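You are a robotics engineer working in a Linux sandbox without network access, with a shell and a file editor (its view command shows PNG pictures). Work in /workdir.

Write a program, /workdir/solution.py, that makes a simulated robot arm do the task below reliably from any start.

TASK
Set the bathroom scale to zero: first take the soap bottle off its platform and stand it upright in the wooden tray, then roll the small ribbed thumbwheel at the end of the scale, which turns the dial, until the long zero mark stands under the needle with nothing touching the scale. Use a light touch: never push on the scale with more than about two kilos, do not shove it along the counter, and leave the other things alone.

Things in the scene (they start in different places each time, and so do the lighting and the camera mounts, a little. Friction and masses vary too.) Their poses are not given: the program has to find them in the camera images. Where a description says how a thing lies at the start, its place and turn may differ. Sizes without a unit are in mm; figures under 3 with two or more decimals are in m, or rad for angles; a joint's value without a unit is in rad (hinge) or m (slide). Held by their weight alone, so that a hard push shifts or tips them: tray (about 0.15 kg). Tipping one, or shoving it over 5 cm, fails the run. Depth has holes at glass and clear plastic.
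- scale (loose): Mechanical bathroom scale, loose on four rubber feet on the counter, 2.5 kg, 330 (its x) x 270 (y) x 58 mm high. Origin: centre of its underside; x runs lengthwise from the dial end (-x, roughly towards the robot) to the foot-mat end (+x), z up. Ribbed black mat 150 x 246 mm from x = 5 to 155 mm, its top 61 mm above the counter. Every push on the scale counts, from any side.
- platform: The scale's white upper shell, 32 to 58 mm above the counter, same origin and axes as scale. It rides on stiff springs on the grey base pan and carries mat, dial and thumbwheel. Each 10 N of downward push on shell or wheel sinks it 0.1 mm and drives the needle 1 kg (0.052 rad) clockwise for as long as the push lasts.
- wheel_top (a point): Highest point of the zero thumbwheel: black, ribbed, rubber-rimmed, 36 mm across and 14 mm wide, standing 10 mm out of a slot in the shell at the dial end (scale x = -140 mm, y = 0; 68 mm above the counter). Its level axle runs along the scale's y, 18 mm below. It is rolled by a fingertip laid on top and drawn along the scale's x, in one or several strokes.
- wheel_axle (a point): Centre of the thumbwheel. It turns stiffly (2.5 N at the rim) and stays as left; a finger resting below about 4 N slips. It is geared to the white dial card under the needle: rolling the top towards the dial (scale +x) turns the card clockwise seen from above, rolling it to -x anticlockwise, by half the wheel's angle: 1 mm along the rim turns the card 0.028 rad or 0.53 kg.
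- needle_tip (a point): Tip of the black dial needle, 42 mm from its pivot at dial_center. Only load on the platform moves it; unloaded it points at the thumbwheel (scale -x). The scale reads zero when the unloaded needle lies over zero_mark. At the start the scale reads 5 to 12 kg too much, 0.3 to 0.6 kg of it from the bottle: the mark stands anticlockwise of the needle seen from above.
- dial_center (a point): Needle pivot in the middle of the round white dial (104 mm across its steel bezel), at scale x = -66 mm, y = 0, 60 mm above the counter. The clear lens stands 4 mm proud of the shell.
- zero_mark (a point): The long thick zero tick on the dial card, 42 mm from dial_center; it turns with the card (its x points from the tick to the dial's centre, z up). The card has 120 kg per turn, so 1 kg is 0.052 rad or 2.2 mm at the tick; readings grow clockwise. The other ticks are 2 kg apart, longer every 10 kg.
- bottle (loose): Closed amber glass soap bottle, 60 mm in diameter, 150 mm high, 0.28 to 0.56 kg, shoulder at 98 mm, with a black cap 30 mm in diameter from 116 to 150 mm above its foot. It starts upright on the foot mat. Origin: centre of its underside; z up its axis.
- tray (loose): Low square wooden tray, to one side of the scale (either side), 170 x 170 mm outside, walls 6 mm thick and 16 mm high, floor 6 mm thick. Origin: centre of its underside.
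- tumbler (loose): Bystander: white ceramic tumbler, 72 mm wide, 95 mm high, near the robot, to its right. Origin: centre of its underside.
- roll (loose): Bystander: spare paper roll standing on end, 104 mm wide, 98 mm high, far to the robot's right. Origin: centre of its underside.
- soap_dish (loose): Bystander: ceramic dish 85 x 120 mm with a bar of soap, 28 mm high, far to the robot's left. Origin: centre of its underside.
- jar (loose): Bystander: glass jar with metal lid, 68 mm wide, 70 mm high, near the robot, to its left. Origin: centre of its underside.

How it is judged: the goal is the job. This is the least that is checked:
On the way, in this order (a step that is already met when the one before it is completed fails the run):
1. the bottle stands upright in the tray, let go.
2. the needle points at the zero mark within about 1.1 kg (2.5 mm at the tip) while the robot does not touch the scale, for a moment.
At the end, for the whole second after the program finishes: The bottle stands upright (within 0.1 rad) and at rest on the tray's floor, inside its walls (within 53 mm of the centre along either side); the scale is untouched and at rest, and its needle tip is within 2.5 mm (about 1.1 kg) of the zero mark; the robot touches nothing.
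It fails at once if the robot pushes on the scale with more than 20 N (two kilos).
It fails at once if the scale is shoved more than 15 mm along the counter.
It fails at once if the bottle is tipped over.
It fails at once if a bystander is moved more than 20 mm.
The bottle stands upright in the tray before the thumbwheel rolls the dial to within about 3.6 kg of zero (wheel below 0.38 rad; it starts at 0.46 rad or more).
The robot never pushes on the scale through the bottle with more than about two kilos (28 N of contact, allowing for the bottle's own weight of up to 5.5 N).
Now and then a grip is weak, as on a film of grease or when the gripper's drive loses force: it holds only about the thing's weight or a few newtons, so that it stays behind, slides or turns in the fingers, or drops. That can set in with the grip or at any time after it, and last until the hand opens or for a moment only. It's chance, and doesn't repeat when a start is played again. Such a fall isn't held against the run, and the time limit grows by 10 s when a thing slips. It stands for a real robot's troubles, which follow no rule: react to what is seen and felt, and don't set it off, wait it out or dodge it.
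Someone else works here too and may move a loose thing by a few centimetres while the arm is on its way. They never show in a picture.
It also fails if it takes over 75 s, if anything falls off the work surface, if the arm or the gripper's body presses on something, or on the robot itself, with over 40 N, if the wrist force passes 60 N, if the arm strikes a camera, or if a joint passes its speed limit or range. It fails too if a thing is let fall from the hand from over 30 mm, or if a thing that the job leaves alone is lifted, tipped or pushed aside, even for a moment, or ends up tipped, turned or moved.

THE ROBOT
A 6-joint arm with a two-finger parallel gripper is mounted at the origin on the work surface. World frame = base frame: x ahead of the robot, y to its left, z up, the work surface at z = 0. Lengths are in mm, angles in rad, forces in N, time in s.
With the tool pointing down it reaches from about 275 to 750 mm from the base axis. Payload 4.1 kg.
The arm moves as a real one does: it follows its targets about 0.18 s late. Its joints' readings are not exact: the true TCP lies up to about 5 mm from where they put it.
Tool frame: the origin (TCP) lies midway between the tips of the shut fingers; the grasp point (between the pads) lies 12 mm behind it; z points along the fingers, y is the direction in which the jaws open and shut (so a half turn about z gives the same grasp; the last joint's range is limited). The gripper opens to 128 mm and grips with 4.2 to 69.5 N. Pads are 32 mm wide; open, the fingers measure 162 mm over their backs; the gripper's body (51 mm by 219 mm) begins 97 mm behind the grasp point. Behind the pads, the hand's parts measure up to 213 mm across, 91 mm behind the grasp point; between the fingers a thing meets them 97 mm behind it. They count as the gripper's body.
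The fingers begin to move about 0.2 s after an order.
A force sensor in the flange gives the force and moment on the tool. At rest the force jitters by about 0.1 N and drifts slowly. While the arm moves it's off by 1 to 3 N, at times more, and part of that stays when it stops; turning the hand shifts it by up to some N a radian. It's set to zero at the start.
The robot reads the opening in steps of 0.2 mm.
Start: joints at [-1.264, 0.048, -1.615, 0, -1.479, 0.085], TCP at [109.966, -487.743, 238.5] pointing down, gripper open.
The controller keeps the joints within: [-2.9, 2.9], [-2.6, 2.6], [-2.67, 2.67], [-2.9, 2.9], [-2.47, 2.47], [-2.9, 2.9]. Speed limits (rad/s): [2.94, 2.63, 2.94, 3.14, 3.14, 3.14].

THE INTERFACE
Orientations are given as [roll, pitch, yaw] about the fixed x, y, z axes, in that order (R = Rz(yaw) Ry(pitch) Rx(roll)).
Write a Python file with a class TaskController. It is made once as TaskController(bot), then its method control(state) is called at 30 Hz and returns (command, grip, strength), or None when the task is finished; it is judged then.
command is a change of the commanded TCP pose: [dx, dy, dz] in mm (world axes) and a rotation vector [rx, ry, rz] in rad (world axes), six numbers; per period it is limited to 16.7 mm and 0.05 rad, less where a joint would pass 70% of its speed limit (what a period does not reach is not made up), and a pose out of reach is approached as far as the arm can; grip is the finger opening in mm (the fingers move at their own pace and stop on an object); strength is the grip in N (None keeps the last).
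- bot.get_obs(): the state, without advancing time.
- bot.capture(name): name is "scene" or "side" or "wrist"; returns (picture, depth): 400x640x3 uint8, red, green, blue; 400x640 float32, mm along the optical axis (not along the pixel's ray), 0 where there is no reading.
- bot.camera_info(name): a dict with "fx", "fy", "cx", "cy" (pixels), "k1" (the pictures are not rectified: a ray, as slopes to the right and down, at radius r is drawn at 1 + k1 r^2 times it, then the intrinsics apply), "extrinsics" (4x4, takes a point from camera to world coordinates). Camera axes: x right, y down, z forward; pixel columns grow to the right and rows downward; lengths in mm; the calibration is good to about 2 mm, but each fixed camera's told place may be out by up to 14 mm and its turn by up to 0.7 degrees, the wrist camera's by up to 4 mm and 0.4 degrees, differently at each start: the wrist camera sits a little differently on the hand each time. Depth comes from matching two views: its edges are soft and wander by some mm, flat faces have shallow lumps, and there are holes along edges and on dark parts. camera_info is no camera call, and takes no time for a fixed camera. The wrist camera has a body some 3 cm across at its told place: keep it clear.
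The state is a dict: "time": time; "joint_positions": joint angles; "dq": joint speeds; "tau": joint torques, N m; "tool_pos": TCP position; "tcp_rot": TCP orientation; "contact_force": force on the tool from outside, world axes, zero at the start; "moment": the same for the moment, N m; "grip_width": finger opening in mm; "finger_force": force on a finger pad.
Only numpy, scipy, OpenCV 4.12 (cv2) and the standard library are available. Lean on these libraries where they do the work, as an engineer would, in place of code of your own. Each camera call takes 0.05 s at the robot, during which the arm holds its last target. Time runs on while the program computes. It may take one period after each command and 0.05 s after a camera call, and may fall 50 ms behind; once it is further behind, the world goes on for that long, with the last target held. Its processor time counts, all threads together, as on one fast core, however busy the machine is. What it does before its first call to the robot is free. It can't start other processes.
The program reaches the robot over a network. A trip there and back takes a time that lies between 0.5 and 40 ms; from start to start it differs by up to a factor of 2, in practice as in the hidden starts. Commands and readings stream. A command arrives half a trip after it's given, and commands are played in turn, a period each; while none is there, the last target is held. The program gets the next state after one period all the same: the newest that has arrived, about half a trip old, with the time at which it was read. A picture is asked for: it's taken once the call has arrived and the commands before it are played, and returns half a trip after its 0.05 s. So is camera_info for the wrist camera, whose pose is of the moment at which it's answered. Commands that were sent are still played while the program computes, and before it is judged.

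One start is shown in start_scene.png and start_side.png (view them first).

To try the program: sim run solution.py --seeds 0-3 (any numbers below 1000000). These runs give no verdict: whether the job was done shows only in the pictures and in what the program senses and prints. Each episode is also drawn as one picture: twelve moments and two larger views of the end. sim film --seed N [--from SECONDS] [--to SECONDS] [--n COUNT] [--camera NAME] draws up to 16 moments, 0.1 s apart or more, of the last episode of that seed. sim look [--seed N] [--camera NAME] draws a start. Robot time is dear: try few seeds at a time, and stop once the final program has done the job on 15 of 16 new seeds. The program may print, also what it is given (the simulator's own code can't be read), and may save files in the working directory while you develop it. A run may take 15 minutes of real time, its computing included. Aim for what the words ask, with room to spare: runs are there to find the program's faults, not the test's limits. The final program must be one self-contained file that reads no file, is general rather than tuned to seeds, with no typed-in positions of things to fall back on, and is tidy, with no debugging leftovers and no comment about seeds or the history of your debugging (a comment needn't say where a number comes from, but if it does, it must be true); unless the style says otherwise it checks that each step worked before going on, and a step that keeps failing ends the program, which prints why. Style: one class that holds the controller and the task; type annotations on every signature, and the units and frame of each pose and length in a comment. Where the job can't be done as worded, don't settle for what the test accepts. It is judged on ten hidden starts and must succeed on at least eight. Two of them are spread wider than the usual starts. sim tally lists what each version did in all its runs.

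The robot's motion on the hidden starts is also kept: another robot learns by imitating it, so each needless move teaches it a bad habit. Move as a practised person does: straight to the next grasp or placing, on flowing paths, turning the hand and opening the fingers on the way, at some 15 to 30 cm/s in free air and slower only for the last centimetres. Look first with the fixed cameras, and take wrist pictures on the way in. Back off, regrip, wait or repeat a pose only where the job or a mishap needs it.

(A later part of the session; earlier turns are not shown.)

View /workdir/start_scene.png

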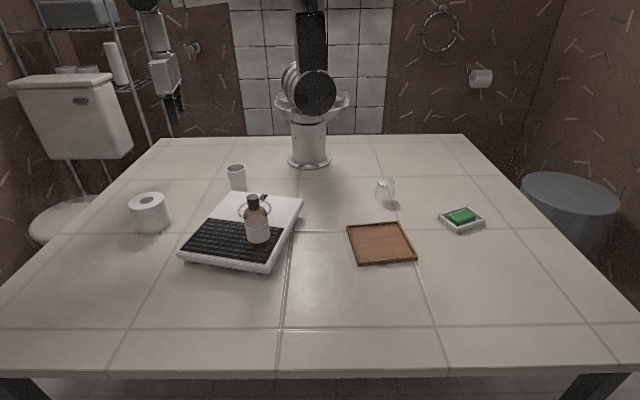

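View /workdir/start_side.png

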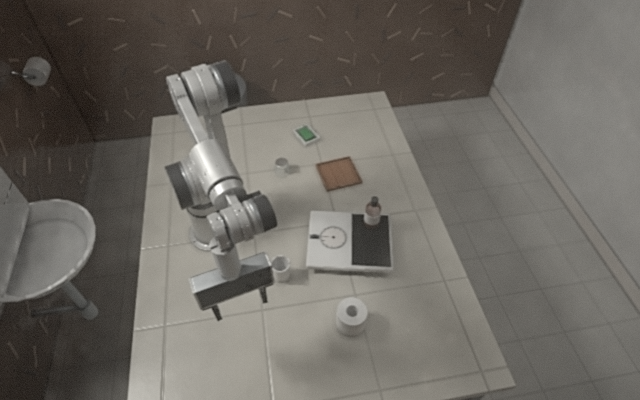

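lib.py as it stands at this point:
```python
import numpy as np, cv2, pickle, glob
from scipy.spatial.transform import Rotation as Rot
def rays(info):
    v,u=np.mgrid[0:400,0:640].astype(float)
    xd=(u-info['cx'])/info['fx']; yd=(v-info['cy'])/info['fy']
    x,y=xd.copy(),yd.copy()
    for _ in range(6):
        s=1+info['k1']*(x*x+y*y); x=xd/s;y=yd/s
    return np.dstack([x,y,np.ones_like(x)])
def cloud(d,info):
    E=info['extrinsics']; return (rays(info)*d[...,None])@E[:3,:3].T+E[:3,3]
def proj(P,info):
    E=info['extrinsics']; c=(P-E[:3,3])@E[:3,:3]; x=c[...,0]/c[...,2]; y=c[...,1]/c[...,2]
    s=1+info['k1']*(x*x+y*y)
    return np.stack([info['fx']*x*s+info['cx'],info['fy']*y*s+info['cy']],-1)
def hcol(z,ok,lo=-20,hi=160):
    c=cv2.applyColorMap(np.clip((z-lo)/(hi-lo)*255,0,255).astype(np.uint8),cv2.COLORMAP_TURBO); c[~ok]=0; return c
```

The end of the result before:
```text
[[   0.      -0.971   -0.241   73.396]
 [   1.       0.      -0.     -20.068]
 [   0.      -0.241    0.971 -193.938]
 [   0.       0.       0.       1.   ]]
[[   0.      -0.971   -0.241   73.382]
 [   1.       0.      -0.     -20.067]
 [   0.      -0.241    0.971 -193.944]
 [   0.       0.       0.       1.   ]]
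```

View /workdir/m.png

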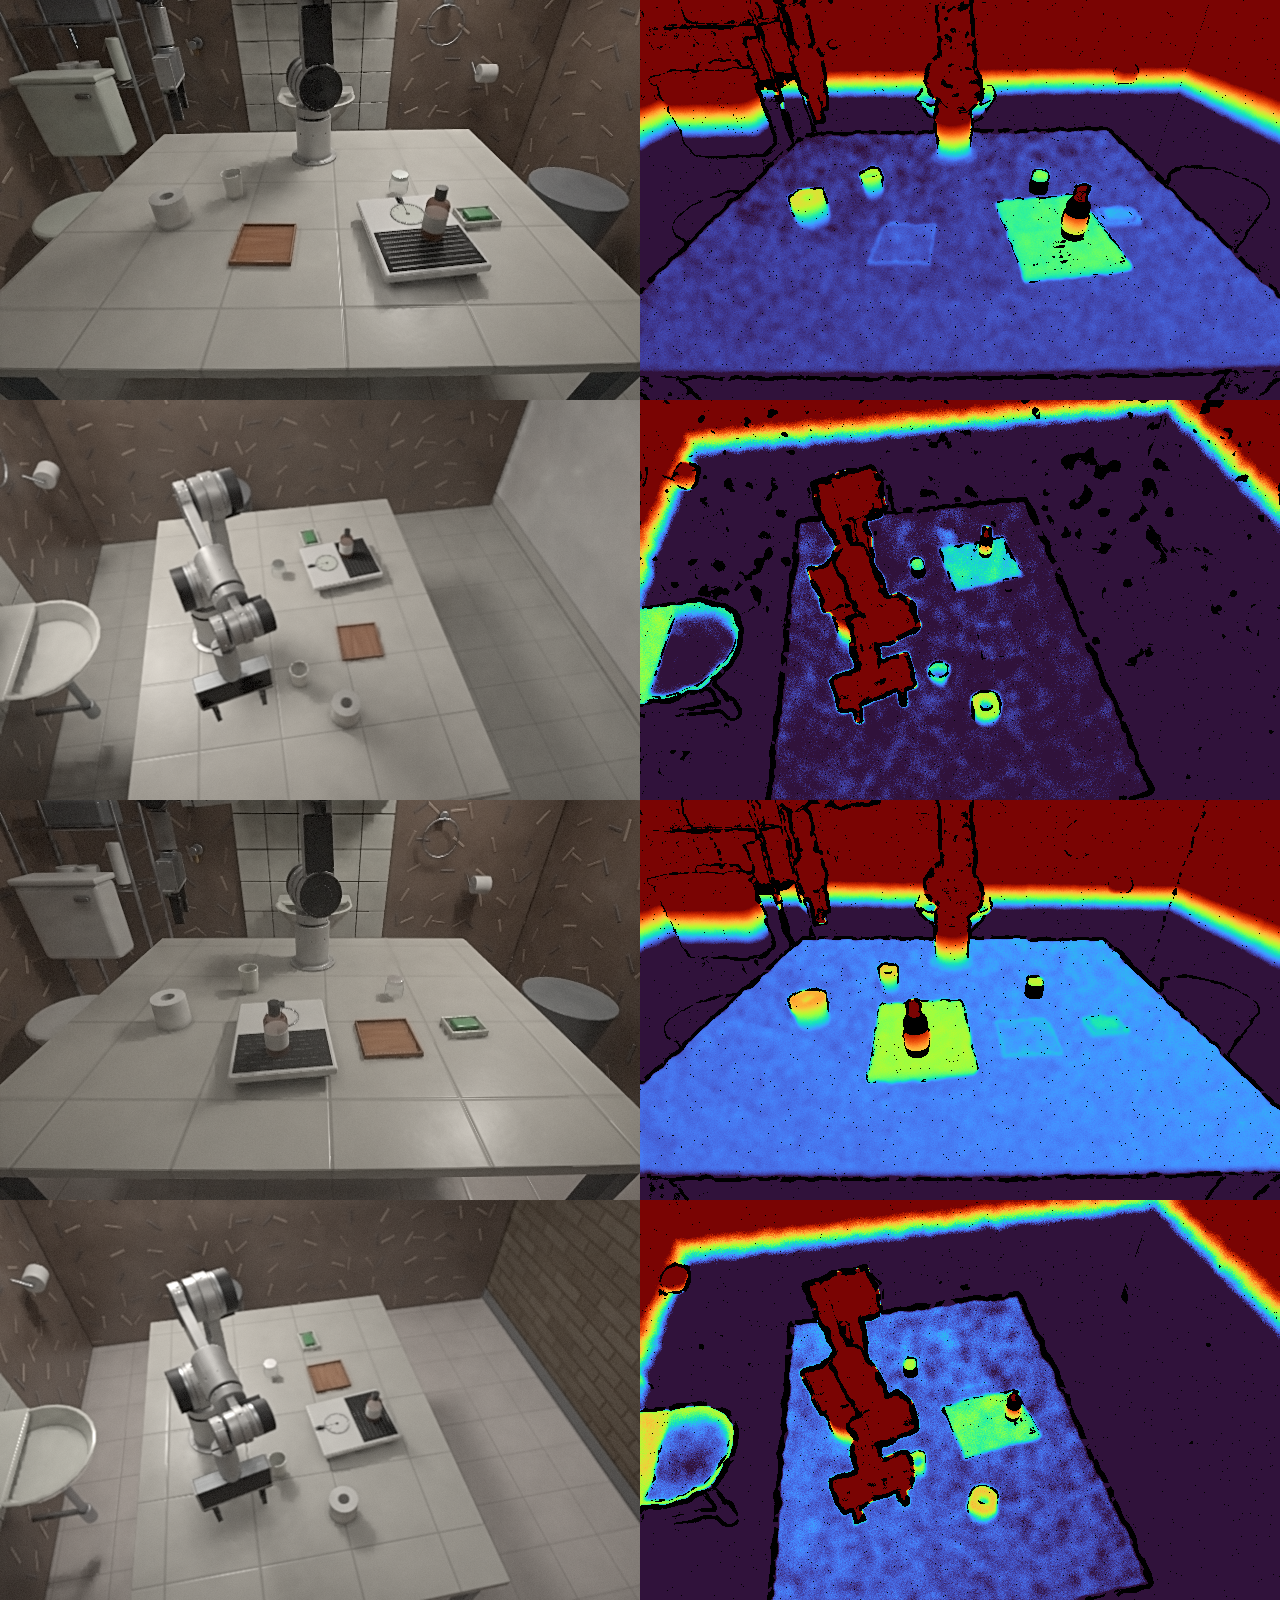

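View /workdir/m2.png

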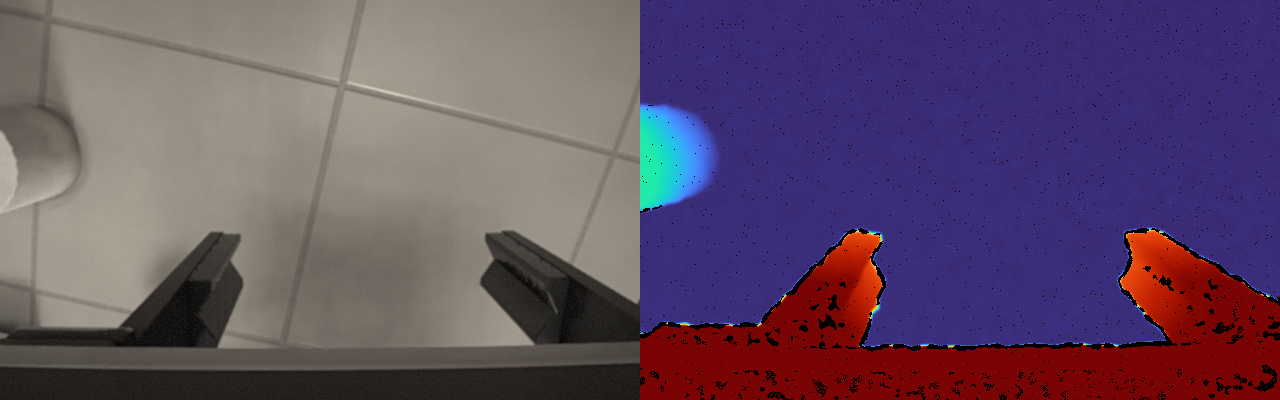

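```bash
cd /workdir; cat > coarse.py <<'E'
from lib import *
def level(P,ok):
    m=ok&(P[...,0]>200)&(P[...,0]<850)&(abs(P[...,1])<550)&(abs(P[...,2])<45)
    Q=P[m][::7]; A=np.c_[Q[:,:2],np.ones(len(Q))]; c=np.array([0,0,np.median(Q[:,2])])
    for t in (20,10,6):
        k=abs(Q[:,2]-A@c)<t; c=np.linalg.lstsq(A[k],Q[k,2],rcond=None)[0]
    return P[...,2]-(P[...,0]*c[0]+P[...,1]*c[1]+c[2]),c
def big(m):
    n,l,s,_=cv2.connectedComponentsWithStats(m.astype(np.uint8)); return l==1+np.argmax(s[1:,4])
def coarse(im,dp,info):
    P=cloud(dp,info); ok=dp>0; h,c=level(P,ok)
    ws=ok&(P[...,0]>200)&(P[...,0]<900)&(abs(P[...,1])<600)
    m=big(ws&(abs(h-59)<10)); r=cv2.minAreaRect(P[m][:,:2].astype(np.float32))
    yaw=np.radians(r[2]+(90 if r[1][0]<r[1][1] else 0)); yaw=(yaw+np.pi/2)%np.pi-np.pi/2
    sc=np.array(r[0])
    cap=ws&(abs(h-197)<20)&(np.linalg.norm(P[...,:2]-sc,axis=-1)<220)
    b=np.median(P[cap][:,:2],0); v=b-info['extrinsics'][:2,3]; b=b+9*v/np.linalg.norm(v)
    hsv=cv2.cvtColor(im,cv2.COLOR_RGB2HSV)
    t=big(ws&(h<25)&(h>-15)&(hsv[...,1]>80)&(hsv[...,0]<22)); tr=cv2.minAreaRect(P[t][:,:2].astype(np.float32))
    return sc,yaw,b,np.array(tr[0]),r[1],tr[1],c
if __name__=="__main__":
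    for f in sorted(glob.glob('data/start*')):
        d=pickle.load(open(f,'rb'))
        for n in ('scene','side'):
            (im,dp),info=d[n]; print(n,[np.round(x,3) for x in coarse(im,dp,info)])
E
python3 coarse.py
(cat lib.py; sed -n '2,/^if __name__/p' coarse.py | head -n -1; cat <<'E'
import time
class TaskController:
    def __init__(s,bot):
        s.bot=bot; s.log=[]; s.pics=[]; s.g=128; s.gen=s.run(); s.v=np.zeros(3)
    def snap(s,n,tag):
        o0=s.bot.get_obs(); p=s.bot.capture(n); o1=s.bot.get_obs(); i=s.bot.camera_info(n); o2=s.bot.get_obs()
        s.pics.append(dict(tag=tag,n=n,im=p[0],dp=p[1],info=i,o0=o0,o1=o1,o2=o2)); return p[0],p[1],i
    def go(s,p,yaw,snaps=(),tag=''):
        p=np.array(p,float); d=p-s.p; dy=yaw-s.yaw; N=int(max(np.linalg.norm(d)/170*30,abs(dy)*45,15))
        u=np.linspace(0,1,N+1); u=u*u*(3-2*u)
        for k,du in enumerate(np.diff(u)):
            if k in [int(N*x) for x in snaps]: s.snap('wrist',tag+'_mov')
            s.p=s.p+d*du; s.yaw+=dy*du
            yield np.r_[d*du,0,0,dy*du]
        for _ in range(15): yield np.zeros(6)
        s.snap('wrist',tag)
    def run(s):
        s.p=s.st['tool_pos'].copy(); s.yaw=s.st['tcp_rot'][2]
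        sc,yaw,b,t,*_=coarse(*s.snap('scene','start')); s.snap('side','start'); s.snap('wrist','start')
        print(sc,yaw,b,t)
        ex=np.array([np.cos(yaw),np.sin(yaw)])
        yield from s.go([*b,260],yaw,(0.6,0.8),'bottle')
        s.snap('scene','bottle')
        yield from s.go([*t,250],yaw,(0.5,),'tray')
        s.g=0
        w=sc-140*ex
        yield from s.go([*w,170],yaw,(0.7,),'wheelhi')
        yield from s.go([*w,90],yaw,(0.5,),'wheel')
        s.snap('scene','wheel')
        pickle.dump(dict(log=s.log,pics=s.pics),open(f"data/p1_{int(sc[1])}.pkl","wb"))
    def control(s,st):
        s.st=st
        try: c=next(s.gen)
        except StopIteration: return None
        s.log.append((st,s.p.copy(),s.yaw))
        return c,s.g,20
E
) > probe1.py; sim run probe1.py --seeds 0-1
```

```text
scene [array([595.389, 295.332]), np.float64(0.123), array([630.291, 328.015]), array([ 590.824, -135.854]), array([334.983, 270.852]), array([170.936, 185.013]), array([ 4.000e-03,  5.000e-03, -1.084e+01])]
side [array([587.333, 294.624]), np.float64(0.071), array([621.948, 342.394]), array([ 590.314, -129.154]), array([329.097, 279.477]), array([180.969, 166.283]), array([-6.0000e-03, -0.0000e+00, -1.7036e+01])]
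scene [array([577.565, -79.25 ]), np.float64(0.103), array([668.921, -84.321]), array([545.749, 231.567]), array([336.551, 266.992]), array([176.361, 171.854]), array([-4.0000e-03,  9.0000e-03,  1.2795e+01])]
side [array([563.247, -77.544]), np.float64(0.126), array([647.198, -75.246]), array([535.588, 235.238]), array([327.379, 277.035]), array([167.825, 191.636]), array([-0.01 ,  0.007,  3.794])]
seed 0: ran (12.82 s, 0.1 s of it while the program computed)
  peaks (forces smoothed over 0.04 s; joint_speed as a share of its limit): {'wrist_N': 1.58, 'joint_speed': 0.18}
  printed:
    [577.56524658 -79.24986267] 0.10295894790830507 [668.92093334 -84.3214317 ] [545.74926758 231.56668091]
seed 1: ran (15.72 s, 0.05 s of it while the program computed)
  peaks (forces smoothed over 0.04 s; joint_speed as a share of its limit): {'wrist_N': 1.64, 'joint_speed': 0.24}
  printed:
    [595.38903809 295.33224487] 0.12345619194231694 [630.29068188 328.01540385] [ 590.8236084  -135.85394287]
seed 0 drawn, picture: /workdir/pics/film_4_0.png
seed 1 drawn, picture: /workdir/pics/film_4_1.png
2 run
```

```bash
cd /workdir; python3 -c "
from lib import *
np.set_printoptions(precision=2,suppress=True,linewidth=200)
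for j,f in enumerate(sorted(glob.glob('data/p1*'))):
    d=pickle.load(open(f,'rb')); ims=[]
    for p in d['pics']:
        print(p['tag'],p['n'],[round(p[k]['time'],3) for k in ('o0','o1','o2')],p['o0']['tool_pos'],p['o1']['tool_pos'],p['o2']['tool_pos'],p['info']['extrinsics'][:3,3], p['o0']['contact_force'])
        if p['n']=='wrist' and p['tag']!='start': ims.append(p['im'][...,::-1])
    ims.append(ims[-1]*0)
    cv2.imwrite(f'm{j}.png',np.vstack([np.hstack(ims[i:i+3]) for i in (0,3,6)]))
"
```

View /workdir/m0.png

View /workdir/m1.png

```text
start scene [0.0, 0.058, 0.058] [ 109.99 -487.73  238.52] [ 109.98 -487.7   238.5 ] [ 109.98 -487.7   238.5 ] [1302.82   15.8   621.77] [0. 0. 0.]
start side [0.108, 0.158, 0.158] [ 109.98 -487.73  238.5 ] [ 109.97 -487.69  238.5 ] [ 109.97 -487.69  238.5 ] [  230.4  -1161.88  1510.18] [-0.12  0.24  0.01]
start wrist [0.158, 0.217, 0.217] [ 109.97 -487.69  238.5 ] [ 109.99 -487.71  238.47] [ 109.99 -487.71  238.47] [ 145.7  -554.9   432.44] [-0.22  0.17 -0.26]
bottle_mov wrist [2.617, 2.675, 2.675] [ 432.4  -254.15  251.56] [ 444.32 -245.51  252.  ] [ 444.32 -245.51  252.  ] [ 518.53 -261.38  446.03] [-8.64 -2.11 -0.51]
bottle_mov wrist [3.475, 3.533, 3.542] [ 580.78 -147.06  256.99] [ 589.72 -140.6   257.34] [ 590.96 -139.66  257.38] [ 664.76 -128.01  451.29] [-11.05  -4.49  -0.69]
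bottle wrist [4.875, 4.933, 4.942] [668.63 -84.55 260.57] [668.76 -84.46 260.63] [668.77 -84.45 260.63] [739.54 -56.98 454.64] [-12.27  -7.46  -0.3 ]
bottle scene [4.942, 4.992, 4.992] [668.77 -84.45 260.63] [668.82 -84.41 260.53] [668.82 -84.41 260.53] [1302.82   15.8   621.77] [-12.03  -7.05   0.06]
tray_mov wrist [5.958, 6.017, 6.017] [624.22  29.38 257.27] [618.86  42.97 256.88] [618.86  42.97 256.88] [689.7   70.5  450.88] [-10.91  -7.11   0.49]
tray wrist [7.517, 7.575, 7.583] [545.95 230.88 249.86] [545.86 231.05 249.88] [545.86 231.09 249.86] [616.87 258.52 443.8 ] [-11.4   -7.04  -0.21]
wheelhi_mov wrist [9.017, 9.075, 9.083] [474.04  16.29 197.58] [469.75   3.41 194.41] [469.14   1.64 193.95] [540.58  30.9  388.39] [-12.39  -7.03   0.51]
wheelhi wrist [10.217, 10.275, 10.283] [438.51 -93.29 170.03] [438.41 -93.41 169.94] [438.4  -93.43 169.95] [509.36 -65.75 363.89] [-12.1   -7.03   0.32]
wheel_mov wrist [10.517, 10.575, 10.583] [440.73 -93.93 165.68] [441.52 -94.06 158.54] [441.52 -94.05 157.19] [510.68 -66.27 351.76] [-11.91  -7.1    1.63]
wheel wrist [11.35, 11.408, 11.417] [439.48 -93.75  91.54] [439.5  -93.75  91.5 ] [439.52 -93.76  91.5 ] [509.81 -66.18 285.67] [-12.65  -6.96  -0.63]
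wheel scene [11.417, 11.475, 11.475] [439.52 -93.76  91.5 ] [439.46 -93.75  91.41] [439.46 -93.75  91.41] [1302.82   15.8   621.77] [-12.72  -7.44  -0.65]
start scene [0.0, 0.058, 0.058] [ 109.99 -487.72  238.49] [ 109.99 -487.71  238.51] [ 109.99 -487.71  238.51] [1290.44   38.88  614.55] [0. 0. 0.]
start side [0.108, 0.158, 0.158] [ 110.   -487.7   238.51] [ 110.01 -487.74  238.52] [ 110.01 -487.74  238.52] [  247.1  -1165.27  1506.96] [ 0.3  -0.16  0.06]
start wrist [0.158, 0.217, 0.217] [ 110.01 -487.74  238.52] [ 109.98 -487.73  238.51] [ 109.98 -487.73  238.51] [ 145.7  -554.9   432.43] [ 0.04  0.26 -0.12]
bottle_mov wrist [3.617, 3.675, 3.675] [422.39   4.26 252.  ] [430.22  16.56 252.35] [430.22  16.56 252.35] [505.26   3.69 446.25] [ 3.4   4.86 -1.71]
bottle_mov wrist [4.808, 4.867, 4.875] [558.88 217.52 257.71] [564.5  226.34 257.94] [565.26 227.56 257.97] [638.91 241.91 451.89] [2.45 8.16 0.62]
bottle wrist [6.508, 6.567, 6.575] [630.1  327.76 260.64] [630.23 327.84 260.71] [630.24 327.85 260.72] [700.47 356.68 454.72] [1.99 9.18 0.02]
bottle scene [6.575, 6.625, 6.625] [630.24 327.85 260.72] [630.24 327.9  260.64] [630.24 327.9  260.64] [1290.44   38.88  614.55] [1.3  9.58 0.21]
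tray_mov wrist [7.992, 8.05, 8.058] [613.65 139.5  256.9 ] [612.37 124.86 256.55] [612.19 122.77 256.56] [682.67 153.8  450.55] [ 1.39 10.34  1.89]
tray wrist [9.925, 9.983, 9.992] [ 590.9  -135.47  250.01] [ 590.89 -135.6   250.04] [ 590.88 -135.63  250.04] [ 661.2  -106.55  443.97] [1.65 9.93 0.35]
wheelhi_mov wrist [11.792, 11.85, 11.858] [498.24 147.61 195.87] [494.07 160.49 193.6 ] [493.47 162.3  193.27] [563.59 191.27 387.31] [2.75 9.81 0.05]
wheelhi wrist [13.158, 13.217, 13.225] [456.66 277.64 170.14] [456.61 277.78 170.16] [456.6  277.82 170.14] [526.95 306.66 364.12] [1.59 8.96 0.06]
wheel_mov wrist [13.458, 13.525, 13.525] [458.78 279.64 166.11] [459.31 280.05 157.45] [459.31 280.05 157.45] [528.24 308.01 352.06] [2.13 8.97 2.36]
wheel wrist [14.292, 14.358, 14.358] [457.34 278.64  91.54] [457.37 278.69  91.54] [457.37 278.69  91.54] [527.25 307.32 285.7 ] [ 2.16 10.04  0.37]
wheel scene [14.358, 14.417, 14.417] [457.37 278.69  91.54] [457.37 278.66  91.51] [457.37 278.66  91.51] [1290.44   38.88  614.55] [1.58 9.46 0.19]
```

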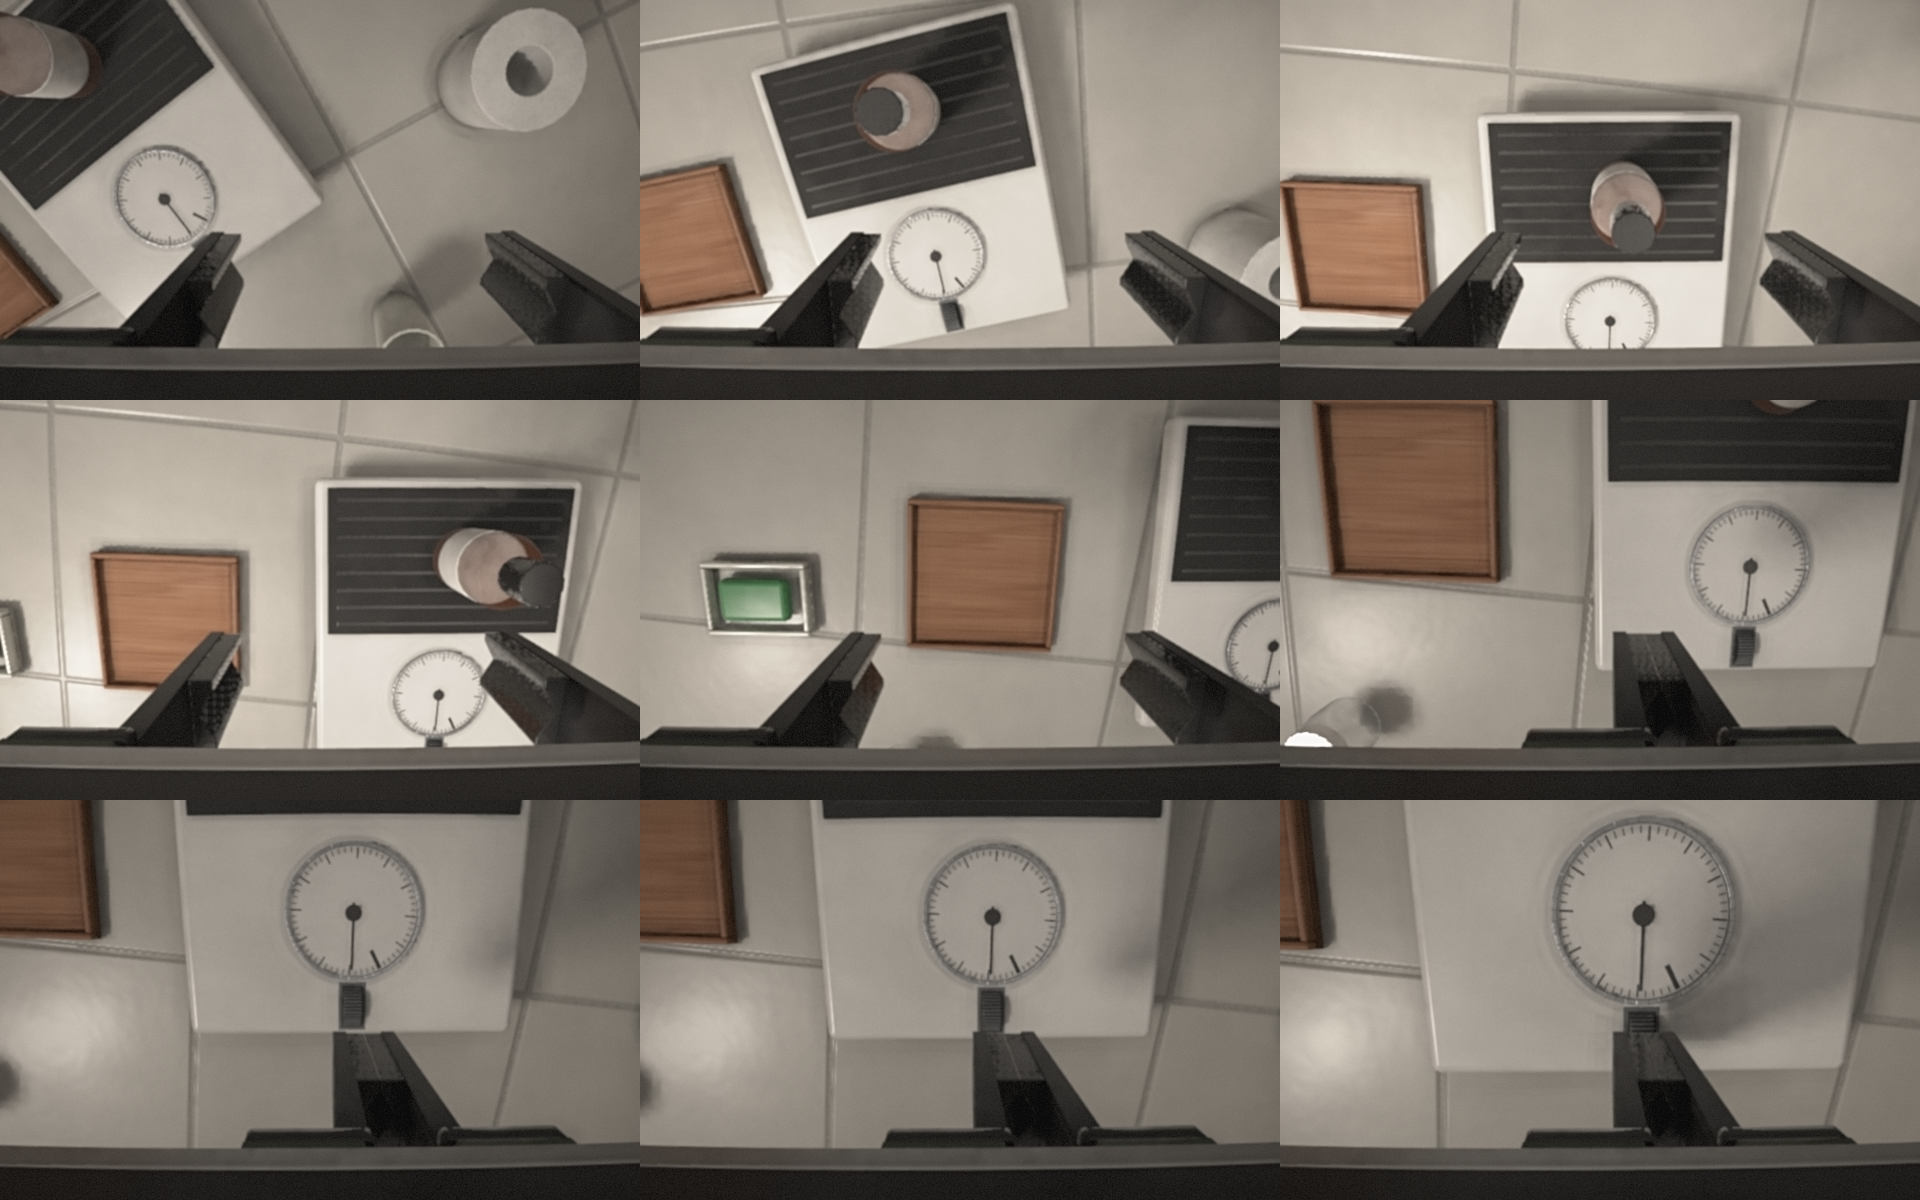

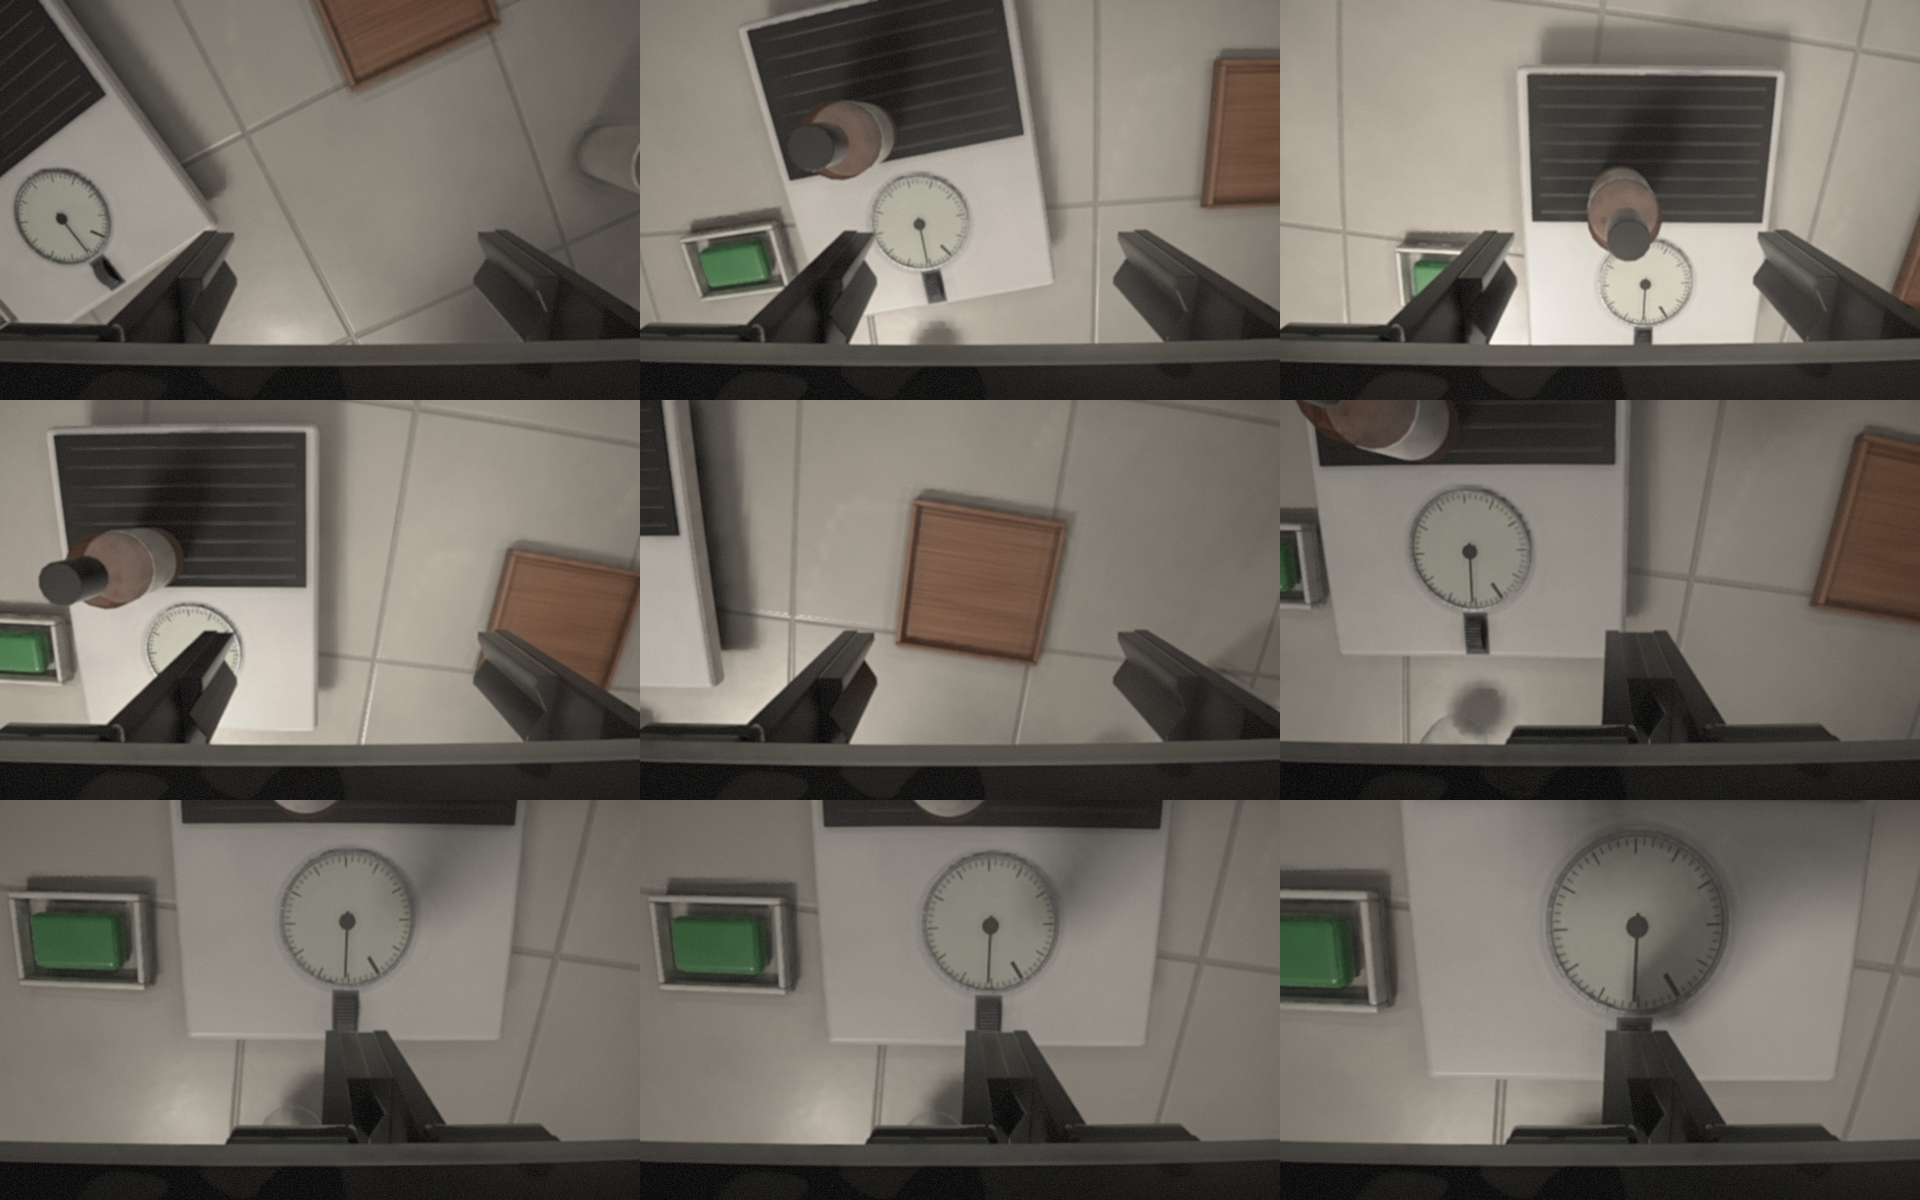

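```bash
cd /workdir; python3 -c "
from lib import *
np.set_printoptions(precision=2,suppress=True,linewidth=200)
rows=[]
for j,f in enumerate(sorted(glob.glob('data/p1*'))):
    d=pickle.load(open(f,'rb')); ps={p['tag']:p for p in d['pics'] if p['n']=='wrist'}
    g=lambda im:((im[...,::-1]/255.)**0.5*255).astype(np.uint8)
    a=g(ps['tray']['im'][210:360,460:620]); b=g(ps['tray']['im'][210:360,120:280]); c=g(ps['wheelhi']['im'][210:360,290:450])
    rows.append(cv2.resize(np.hstack([b,a,c]),None,fx=4,fy=4,interpolation=cv2.INTER_CUBIC))
    for tag in ('tray','wheelhi'):
      p=ps[tag];o=p['o2'];R=Rot.from_euler('xyz',o['tcp_rot']).as_matrix()
      P=(cloud(p['dp'],p['info'])-o['tool_pos'])@R; Q=P[(p['dp']>0)&(P[...,2]<25)]
      for z in range(-60,10,5):
        q=Q[(abs(Q[:,2]-z)<2.5)&(Q[:,1]>(0 if tag=='tray' else -40))]
        if len(q)>5: print(tag,z,len(q),np.percentile(q[:,0],[2,50,98]),np.percentile(q[:,1],[2,50,98]))
    if j==0:
      for st,p,y in d['log'][::6]: print(round(st['time'],2),p,st['tool_pos']-p,st['contact_force'],st['joint_positions'],st['grip_width'])
cv2.imwrite('m.png',np.vstack(rows))
"
```

View /workdir/m.png

```text
tray -60 1610 [-15.64  -0.83  12.09] [65.91 72.43 79.62]
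tray -55 700 [-15.57   0.57  12.59] [65.91 69.5  81.58]
tray -50 625 [-17.3    3.09  12.7 ] [65.58 69.67 83.49]
tray -45 566 [-17.13  -2.32  12.47] [65.48 69.32 81.62]
tray -40 579 [-20.87  -3.36  12.1 ] [65.58 69.21 81.21]
tray -35 511 [-18.5   -0.05  12.06] [65.73 68.91 81.69]
tray -30 490 [-26.63   0.01  12.2 ] [65.64 68.66 83.37]
tray -25 421 [-22.11  -1.58  12.38] [65.66 69.12 83.28]
tray -20 391 [-22.22   0.1   12.17] [65.59 68.95 88.68]
tray -15 417 [-23.32  -1.18  12.23] [65.16 68.77 86.96]
tray -10 318 [-19.64  -1.14  11.99] [65.27 69.27 91.63]
tray -5 138 [-35.23  -0.66  11.58] [66.09 70.3  94.49]
tray 0 65 [-56.49   0.04  10.35] [ 46.65  71.86 101.17]
tray 5 34 [-36.56   2.98   8.99] [69.61 74.98 99.85]
wheelhi -60 1788 [-15.41   5.73  12.17] [-13.25   5.82  17.08]
wheelhi -55 726 [-12.96  11.24  12.47] [-14.66   3.4   21.89]
wheelhi -50 608 [-13.18  11.29  12.55] [-14.44   3.17  20.98]
wheelhi -45 521 [-13.08  11.21  12.54] [-14.87   3.36  18.71]
wheelhi -40 417 [-13.02  11.21  12.52] [-14.42   2.81  24.23]
wheelhi -35 340 [-11.23  11.39  12.46] [-14.59   2.58  23.13]
wheelhi -30 349 [-15.7  11.6  12.7] [-14.52   2.82  32.58]
wheelhi -25 272 [-2.46 11.89 12.65] [-14.37   1.34  20.77]
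wheelhi -20 224 [-4.52 11.89 12.73] [-13.86   0.95  27.53]
wheelhi -15 204 [-8.53 11.57 12.58] [-14.44   1.29  31.56]
wheelhi -10 175 [-17.19  11.33  12.42] [-14.29   2.97  25.55]
wheelhi -5 86 [-40.06  10.18  11.88] [-14.24   1.09  56.07]
wheelhi 0 40 [-31.53   9.16  10.57] [-13.92   9.5   35.95]
wheelhi 5 22 [-10.38   7.77   9.23] [-13.9   -2.27  20.76]
0.0 [ 110.1  -487.65  238.53] [-0.11 -0.08 -0.  ] [0. 0. 0.] [-1.26  0.05 -1.61  0.   -1.48  0.08] 128.466
0.42 [ 115.38 -483.84  238.73] [-5.21 -3.85 -0.09] [-0.68 -0.18 -0.1 ] [-1.26  0.05 -1.61  0.   -1.48  0.08] 128.466
0.62 [ 127.96 -474.76  239.21] [-12.51  -9.45  -0.27] [-0.97 -0.21 -0.38] [-1.25  0.04 -1.62  0.   -1.48  0.08] 128.1
0.82 [ 147.   -461.02  239.94] [-18.88 -13.86  -0.74] [-2.3  -0.32  0.38] [-1.22  0.03 -1.64  0.   -1.48  0.08] 127.917
1.02 [ 171.71 -443.19  240.89] [-24.6  -18.    -0.79] [-0.71 -0.   -0.5 ] [-1.17  0.   -1.66  0.   -1.48  0.08] 127.917
1.22 [ 201.25 -421.86  242.03] [-29.66 -21.62  -1.05] [-0.89  0.45 -1.18] [-1.11 -0.02 -1.68  0.   -1.48  0.08] 127.917
1.42 [ 234.81 -397.64  243.32] [-33.94 -24.67  -1.1 ] [-3.57  0.33 -1.33] [-1.04 -0.04 -1.7   0.   -1.49  0.08] 127.917
1.62 [ 271.58 -371.1   244.73] [-37.38 -27.14  -1.1 ] [-4.09  0.7   0.6 ] [-0.95 -0.06 -1.71  0.   -1.49  0.08] 127.917
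1.82 [ 310.73 -342.85  246.24] [-40.03 -28.86  -1.26] [-4.85  0.11 -1.2 ] [-0.85 -0.07 -1.71  0.   -1.49  0.08] 127.917
2.02 [ 351.45 -313.46  247.8 ] [-42.14 -29.8   -1.16] [-5.85 -0.54  0.08] [-0.75 -0.06 -1.7   0.   -1.5   0.08] 127.917
2.22 [ 392.92 -283.53  249.39] [-43.03 -30.49  -1.02] [-8.46 -1.91  0.03] [-0.64 -0.04 -1.68  0.   -1.5   0.08] 127.917
2.42 [ 434.32 -253.65  250.98] [-43.18 -30.42  -1.07] [-7.32 -1.08 -0.31] [-0.54 -0.   -1.64  0.   -1.5   0.08] 127.917
2.62 [ 474.83 -224.4   252.54] [-42.43 -29.74  -0.98] [-8.64 -2.11 -0.51] [-0.45  0.05 -1.59  0.   -1.51  0.06] 127.917
2.88 [ 513.64 -196.39  254.03] [-38.62 -26.69  -1.56] [-9.58 -3.83 -0.68] [-0.36  0.11 -1.52  0.   -1.51  0.04] 127.917
3.08 [ 549.93 -170.2   255.43] [-38.65 -27.17  -0.41] [-9.88 -2.08  0.85] [-0.29  0.18 -1.44  0.   -1.52  0.01] 127.917
3.27 [ 582.88 -146.42  256.69] [-35.1  -24.53  -0.91] [-10.29  -4.08   0.56] [-0.23  0.25 -1.36  0.   -1.54 -0.02] 127.917
3.48 [ 611.68 -125.64  257.8 ] [-30.9  -21.42  -0.81] [-11.05  -4.49  -0.69] [-0.18  0.32 -1.27  0.   -1.56 -0.05] 127.917
3.74 [ 635.49 -108.45  258.72] [-24.25 -16.34  -1.47] [-12.56  -6.42  -0.69] [-0.13  0.4  -1.17  0.   -1.58 -0.09] 127.917
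3.94 [653.52 -95.44 259.41] [-19.9  -13.69   0.38] [-12.33  -5.3   -1.36] [-0.1   0.45 -1.09  0.   -1.6  -0.12] 127.917
4.14 [664.93 -87.2  259.85] [-12.89  -8.59  -0.56] [-11.89  -7.87  -0.77] [-0.08  0.5  -1.02  0.   -1.62 -0.14] 127.917
4.34 [668.92 -84.32 260.  ] [-5.01 -3.33 -0.27] [-12.51  -7.11  -1.04] [-0.07  0.54 -0.98  0.   -1.63 -0.16] 127.917
4.54 [668.92 -84.32 260.  ] [-0.66 -0.43 -0.16] [-12.02  -6.94   0.01] [-0.06  0.55 -0.96  0.   -1.63 -0.16] 127.917
4.74 [668.92 -84.32 260.  ] [-0.7  -0.34  0.1 ] [-12.43  -7.27   0.02] [-0.06  0.55 -0.96  0.   -1.63 -0.17] 127.917
5.06 [668.   -81.95 259.93] [ 0.85 -2.4   0.4 ] [-12.2   -7.23  -0.65] [-0.06  0.55 -0.95  0.   -1.63 -0.17] 127.917
5.26 [661.2  -64.51 259.37] [  6.71 -17.    -0.08] [-11.6   -8.48   0.24] [-0.06  0.55 -0.96  0.   -1.63 -0.16] 127.917
5.46 [649.08 -33.45 258.39] [ 11.77 -30.85  -0.23] [-12.52  -8.16   0.06] [-0.03  0.52 -1.    0.   -1.62 -0.14] 127.917
5.66 [633.22   7.25 257.1 ] [ 15.68 -40.52   1.9 ] [-10.99  -7.21   0.39] [ 0.01  0.47 -1.07  0.   -1.6  -0.09] 127.917
5.86 [615.15  53.59 255.63] [ 17.92 -46.73   2.27] [-11.49  -8.1   -0.09] [ 0.08  0.42 -1.14  0.   -1.58 -0.03] 127.917
6.12 [596.43 101.6  254.11] [ 14.14 -38.65   2.49] [-12.74  -6.28  -0.32] [ 0.17  0.36 -1.21  0.   -1.56  0.06] 127.917
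6.32 [578.61 147.28 252.67] [ 18.6  -47.03   2.14] [-13.01  -8.54   0.86] [ 0.24  0.34 -1.25  0.   -1.55  0.13] 127.917
6.52 [563.26 186.65 251.42] [ 15.65 -41.11   1.82] [-13.66  -8.27  -1.13] [ 0.32  0.31 -1.28  0.   -1.55  0.21] 127.917
6.72 [551.93 215.72 250.5 ] [ 11.6  -30.56   1.78] [-11.36  -7.69   0.79] [ 0.39  0.3  -1.3   0.   -1.54  0.28] 127.917
6.92 [546.16 230.5  250.03] [  6.16 -16.19   1.12] [-13.29  -6.6    0.73] [ 0.44  0.3  -1.3   0.   -1.54  0.34] 127.917
7.12 [545.75 231.57 250.  ] [ 1.   -2.62  0.5 ] [-12.36  -6.1    0.34] [ 0.47  0.3  -1.3   0.   -1.54  0.36] 127.917
7.32 [545.75 231.57 250.  ] [ 0.28 -0.9  -0.13] [-11.65  -6.98  -0.26] [ 0.47  0.3  -1.3   0.   -1.54  0.37] 127.917
7.52 [545.67 231.32 249.94] [ 0.28 -0.44 -0.07] [-11.4   -7.04  -0.21] [ 0.47  0.3  -1.3   0.   -1.54  0.37] 127.917
7.78 [541.95 220.07 247.17] [ 3.81 11.11  2.38] [-10.98  -5.9   -0.62] [ 0.47  0.3  -1.3  -0.   -1.54  0.37] 127.917
7.98 [533.56 194.67 240.92] [ 8.28 25.71  5.02] [-12.59  -6.63  -0.08] [ 0.46  0.28 -1.33 -0.   -1.52  0.35] 96.441
8.18 [521.66 158.66 232.07] [11.7  36.01  8.79] [-11.98  -5.79   0.26] [ 0.42  0.23 -1.4  -0.   -1.5   0.32] 54.168
8.38 [507.43 115.58 221.47] [14.22 43.63 11.02] [-12.71  -6.67   1.02] [ 0.37  0.17 -1.49 -0.   -1.48  0.27] 11.712
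8.58 [492.03  68.96 210.  ] [15.36 47.51 12.07] [-11.71  -6.36  -1.38] [ 0.31  0.11 -1.58 -0.   -1.45  0.2 ] 0.549
8.78 [476.63  22.35 198.53] [15.37 47.84 12.31] [-9.64 -6.43 -0.1 ] [ 0.23  0.05 -1.67 -0.   -1.42  0.12] 0.549
8.98 [462.39 -20.73 187.93] [14.14 44.52 11.5 ] [-12.49  -7.44   1.25] [ 0.14 -0.   -1.75 -0.   -1.4   0.04] 0.549
9.25 [450.5  -56.74 179.08] [10.15 32.89  8.71] [-11.75  -6.26   0.43] [ 0.04 -0.04 -1.81 -0.   -1.37 -0.06] 0.549
9.45 [442.11 -82.14 172.83] [ 8.89 27.17  6.86] [-11.75  -6.84   0.62] [-0.03 -0.05 -1.84 -0.   -1.36 -0.13] 0.549
9.65 [438.39 -93.39 170.06] [ 3.75 12.69  3.33] [-11.48  -8.49   0.27] [-0.09 -0.06 -1.86 -0.   -1.34 -0.19] 0.549
9.85 [438.31 -93.64 170.  ] [0.53 1.44 0.5 ] [-11.59  -7.03   0.58] [-0.11 -0.06 -1.87 -0.   -1.34 -0.21] 0.549
10.05 [438.31 -93.64 170.  ] [0.42 0.54 0.21] [-12.07  -7.08   0.13] [-0.11 -0.06 -1.87 -0.   -1.34 -0.22] 0.549
10.32 [438.31 -93.64 166.11] [0.03 0.16 3.79] [-11.92  -7.35   0.28] [-0.11 -0.06 -1.87 -0.   -1.34 -0.22] 0.549
10.52 [438.31 -93.64 126.01] [ 2.42 -0.29 39.67] [-11.91  -7.1    1.63] [-0.12 -0.06 -1.88 -0.   -1.32 -0.22] 0.549
10.78 [438.31 -93.64  91.02] [-0.39  0.06 32.87] [-13.19  -8.12   0.81] [-0.12 -0.03 -1.93  0.   -1.24 -0.22] 0.549
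10.98 [438.31 -93.64  90.  ] [-3.39  0.41  2.25] [-11.72  -7.28  -1.61] [-0.12  0.01 -1.97  0.   -1.17 -0.22] 0.549
11.18 [438.31 -93.64  90.  ] [-0.34  0.05 -0.02] [-12.4   -6.73  -0.96] [-0.12  0.01 -1.97  0.   -1.16 -0.22] 0.549
tray -60 1675 [-14.49   1.1   13.25] [62.27 68.42 75.49]
tray -55 727 [-15.39   3.58  13.49] [61.71 65.56 79.01]
tray -50 636 [-16.26   0.88  13.25] [61.67 65.49 79.15]
tray -45 582 [-17.74   1.18  13.13] [61.53 65.14 78.07]
tray -40 499 [-17.64   0.67  13.1 ] [61.47 65.17 77.95]
tray -35 498 [-17.47  -2.25  12.72] [62.03 65.26 78.02]
tray -30 468 [-15.78  -0.62  12.67] [61.66 64.53 77.97]
tray -25 399 [-18.79   4.16  12.76] [61.25 64.91 77.58]
tray -20 388 [-17.15   2.68  13.37] [61.72 65.47 81.53]
tray -15 361 [-19.98   0.35  13.53] [61.51 65.01 78.64]
tray -10 295 [-20.63  -3.18  13.42] [61.66 65.21 83.51]
tray -5 148 [-30.99  -4.88  12.88] [62.16 65.98 88.96]
tray 0 70 [-42.94  -3.98  12.08] [63.52 68.32 95.71]
tray 5 34 [-34.4   -4.33  10.63] [ 65.56  70.62 102.46]
wheelhi -60 2014 [-14.55   4.45  13.01] [-16.05   2.24  13.38]
wheelhi -55 668 [-12.    12.02  13.25] [-17.61  -0.82  15.9 ]
wheelhi -50 573 [-12.72  11.99  13.19] [-17.76  -0.85  15.42]
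wheelhi -45 525 [-12.71  12.06  13.45] [-17.83  -0.7   17.53]
wheelhi -40 440 [-12.    12.19  13.76] [-17.82  -0.39  15.57]
wheelhi -35 328 [-10.9   12.14  13.66] [-18.16  -1.34  16.97]
wheelhi -30 266 [ 1.36 12.17 13.19] [-18.11  -0.78  13.72]
wheelhi -25 243 [ 8.24 12.05 12.68] [-17.75  -0.19  16.29]
wheelhi -20 193 [10.76 11.93 12.6 ] [-16.57  -0.66  13.23]
wheelhi -15 202 [ 4.37 11.58 12.72] [-16.97  -1.82  17.98]
wheelhi -10 182 [ 8.07 11.47 12.83] [-16.86  -1.59  13.79]
wheelhi -5 75 [ 6.53 10.89 12.64] [-17.34  -2.26  14.74]
wheelhi 0 52 [-40.21   9.41  11.74] [-18.23  -3.66  48.39]
wheelhi 5 34 [-44.56   8.22   9.87] [-18.25   0.8   72.73]
```

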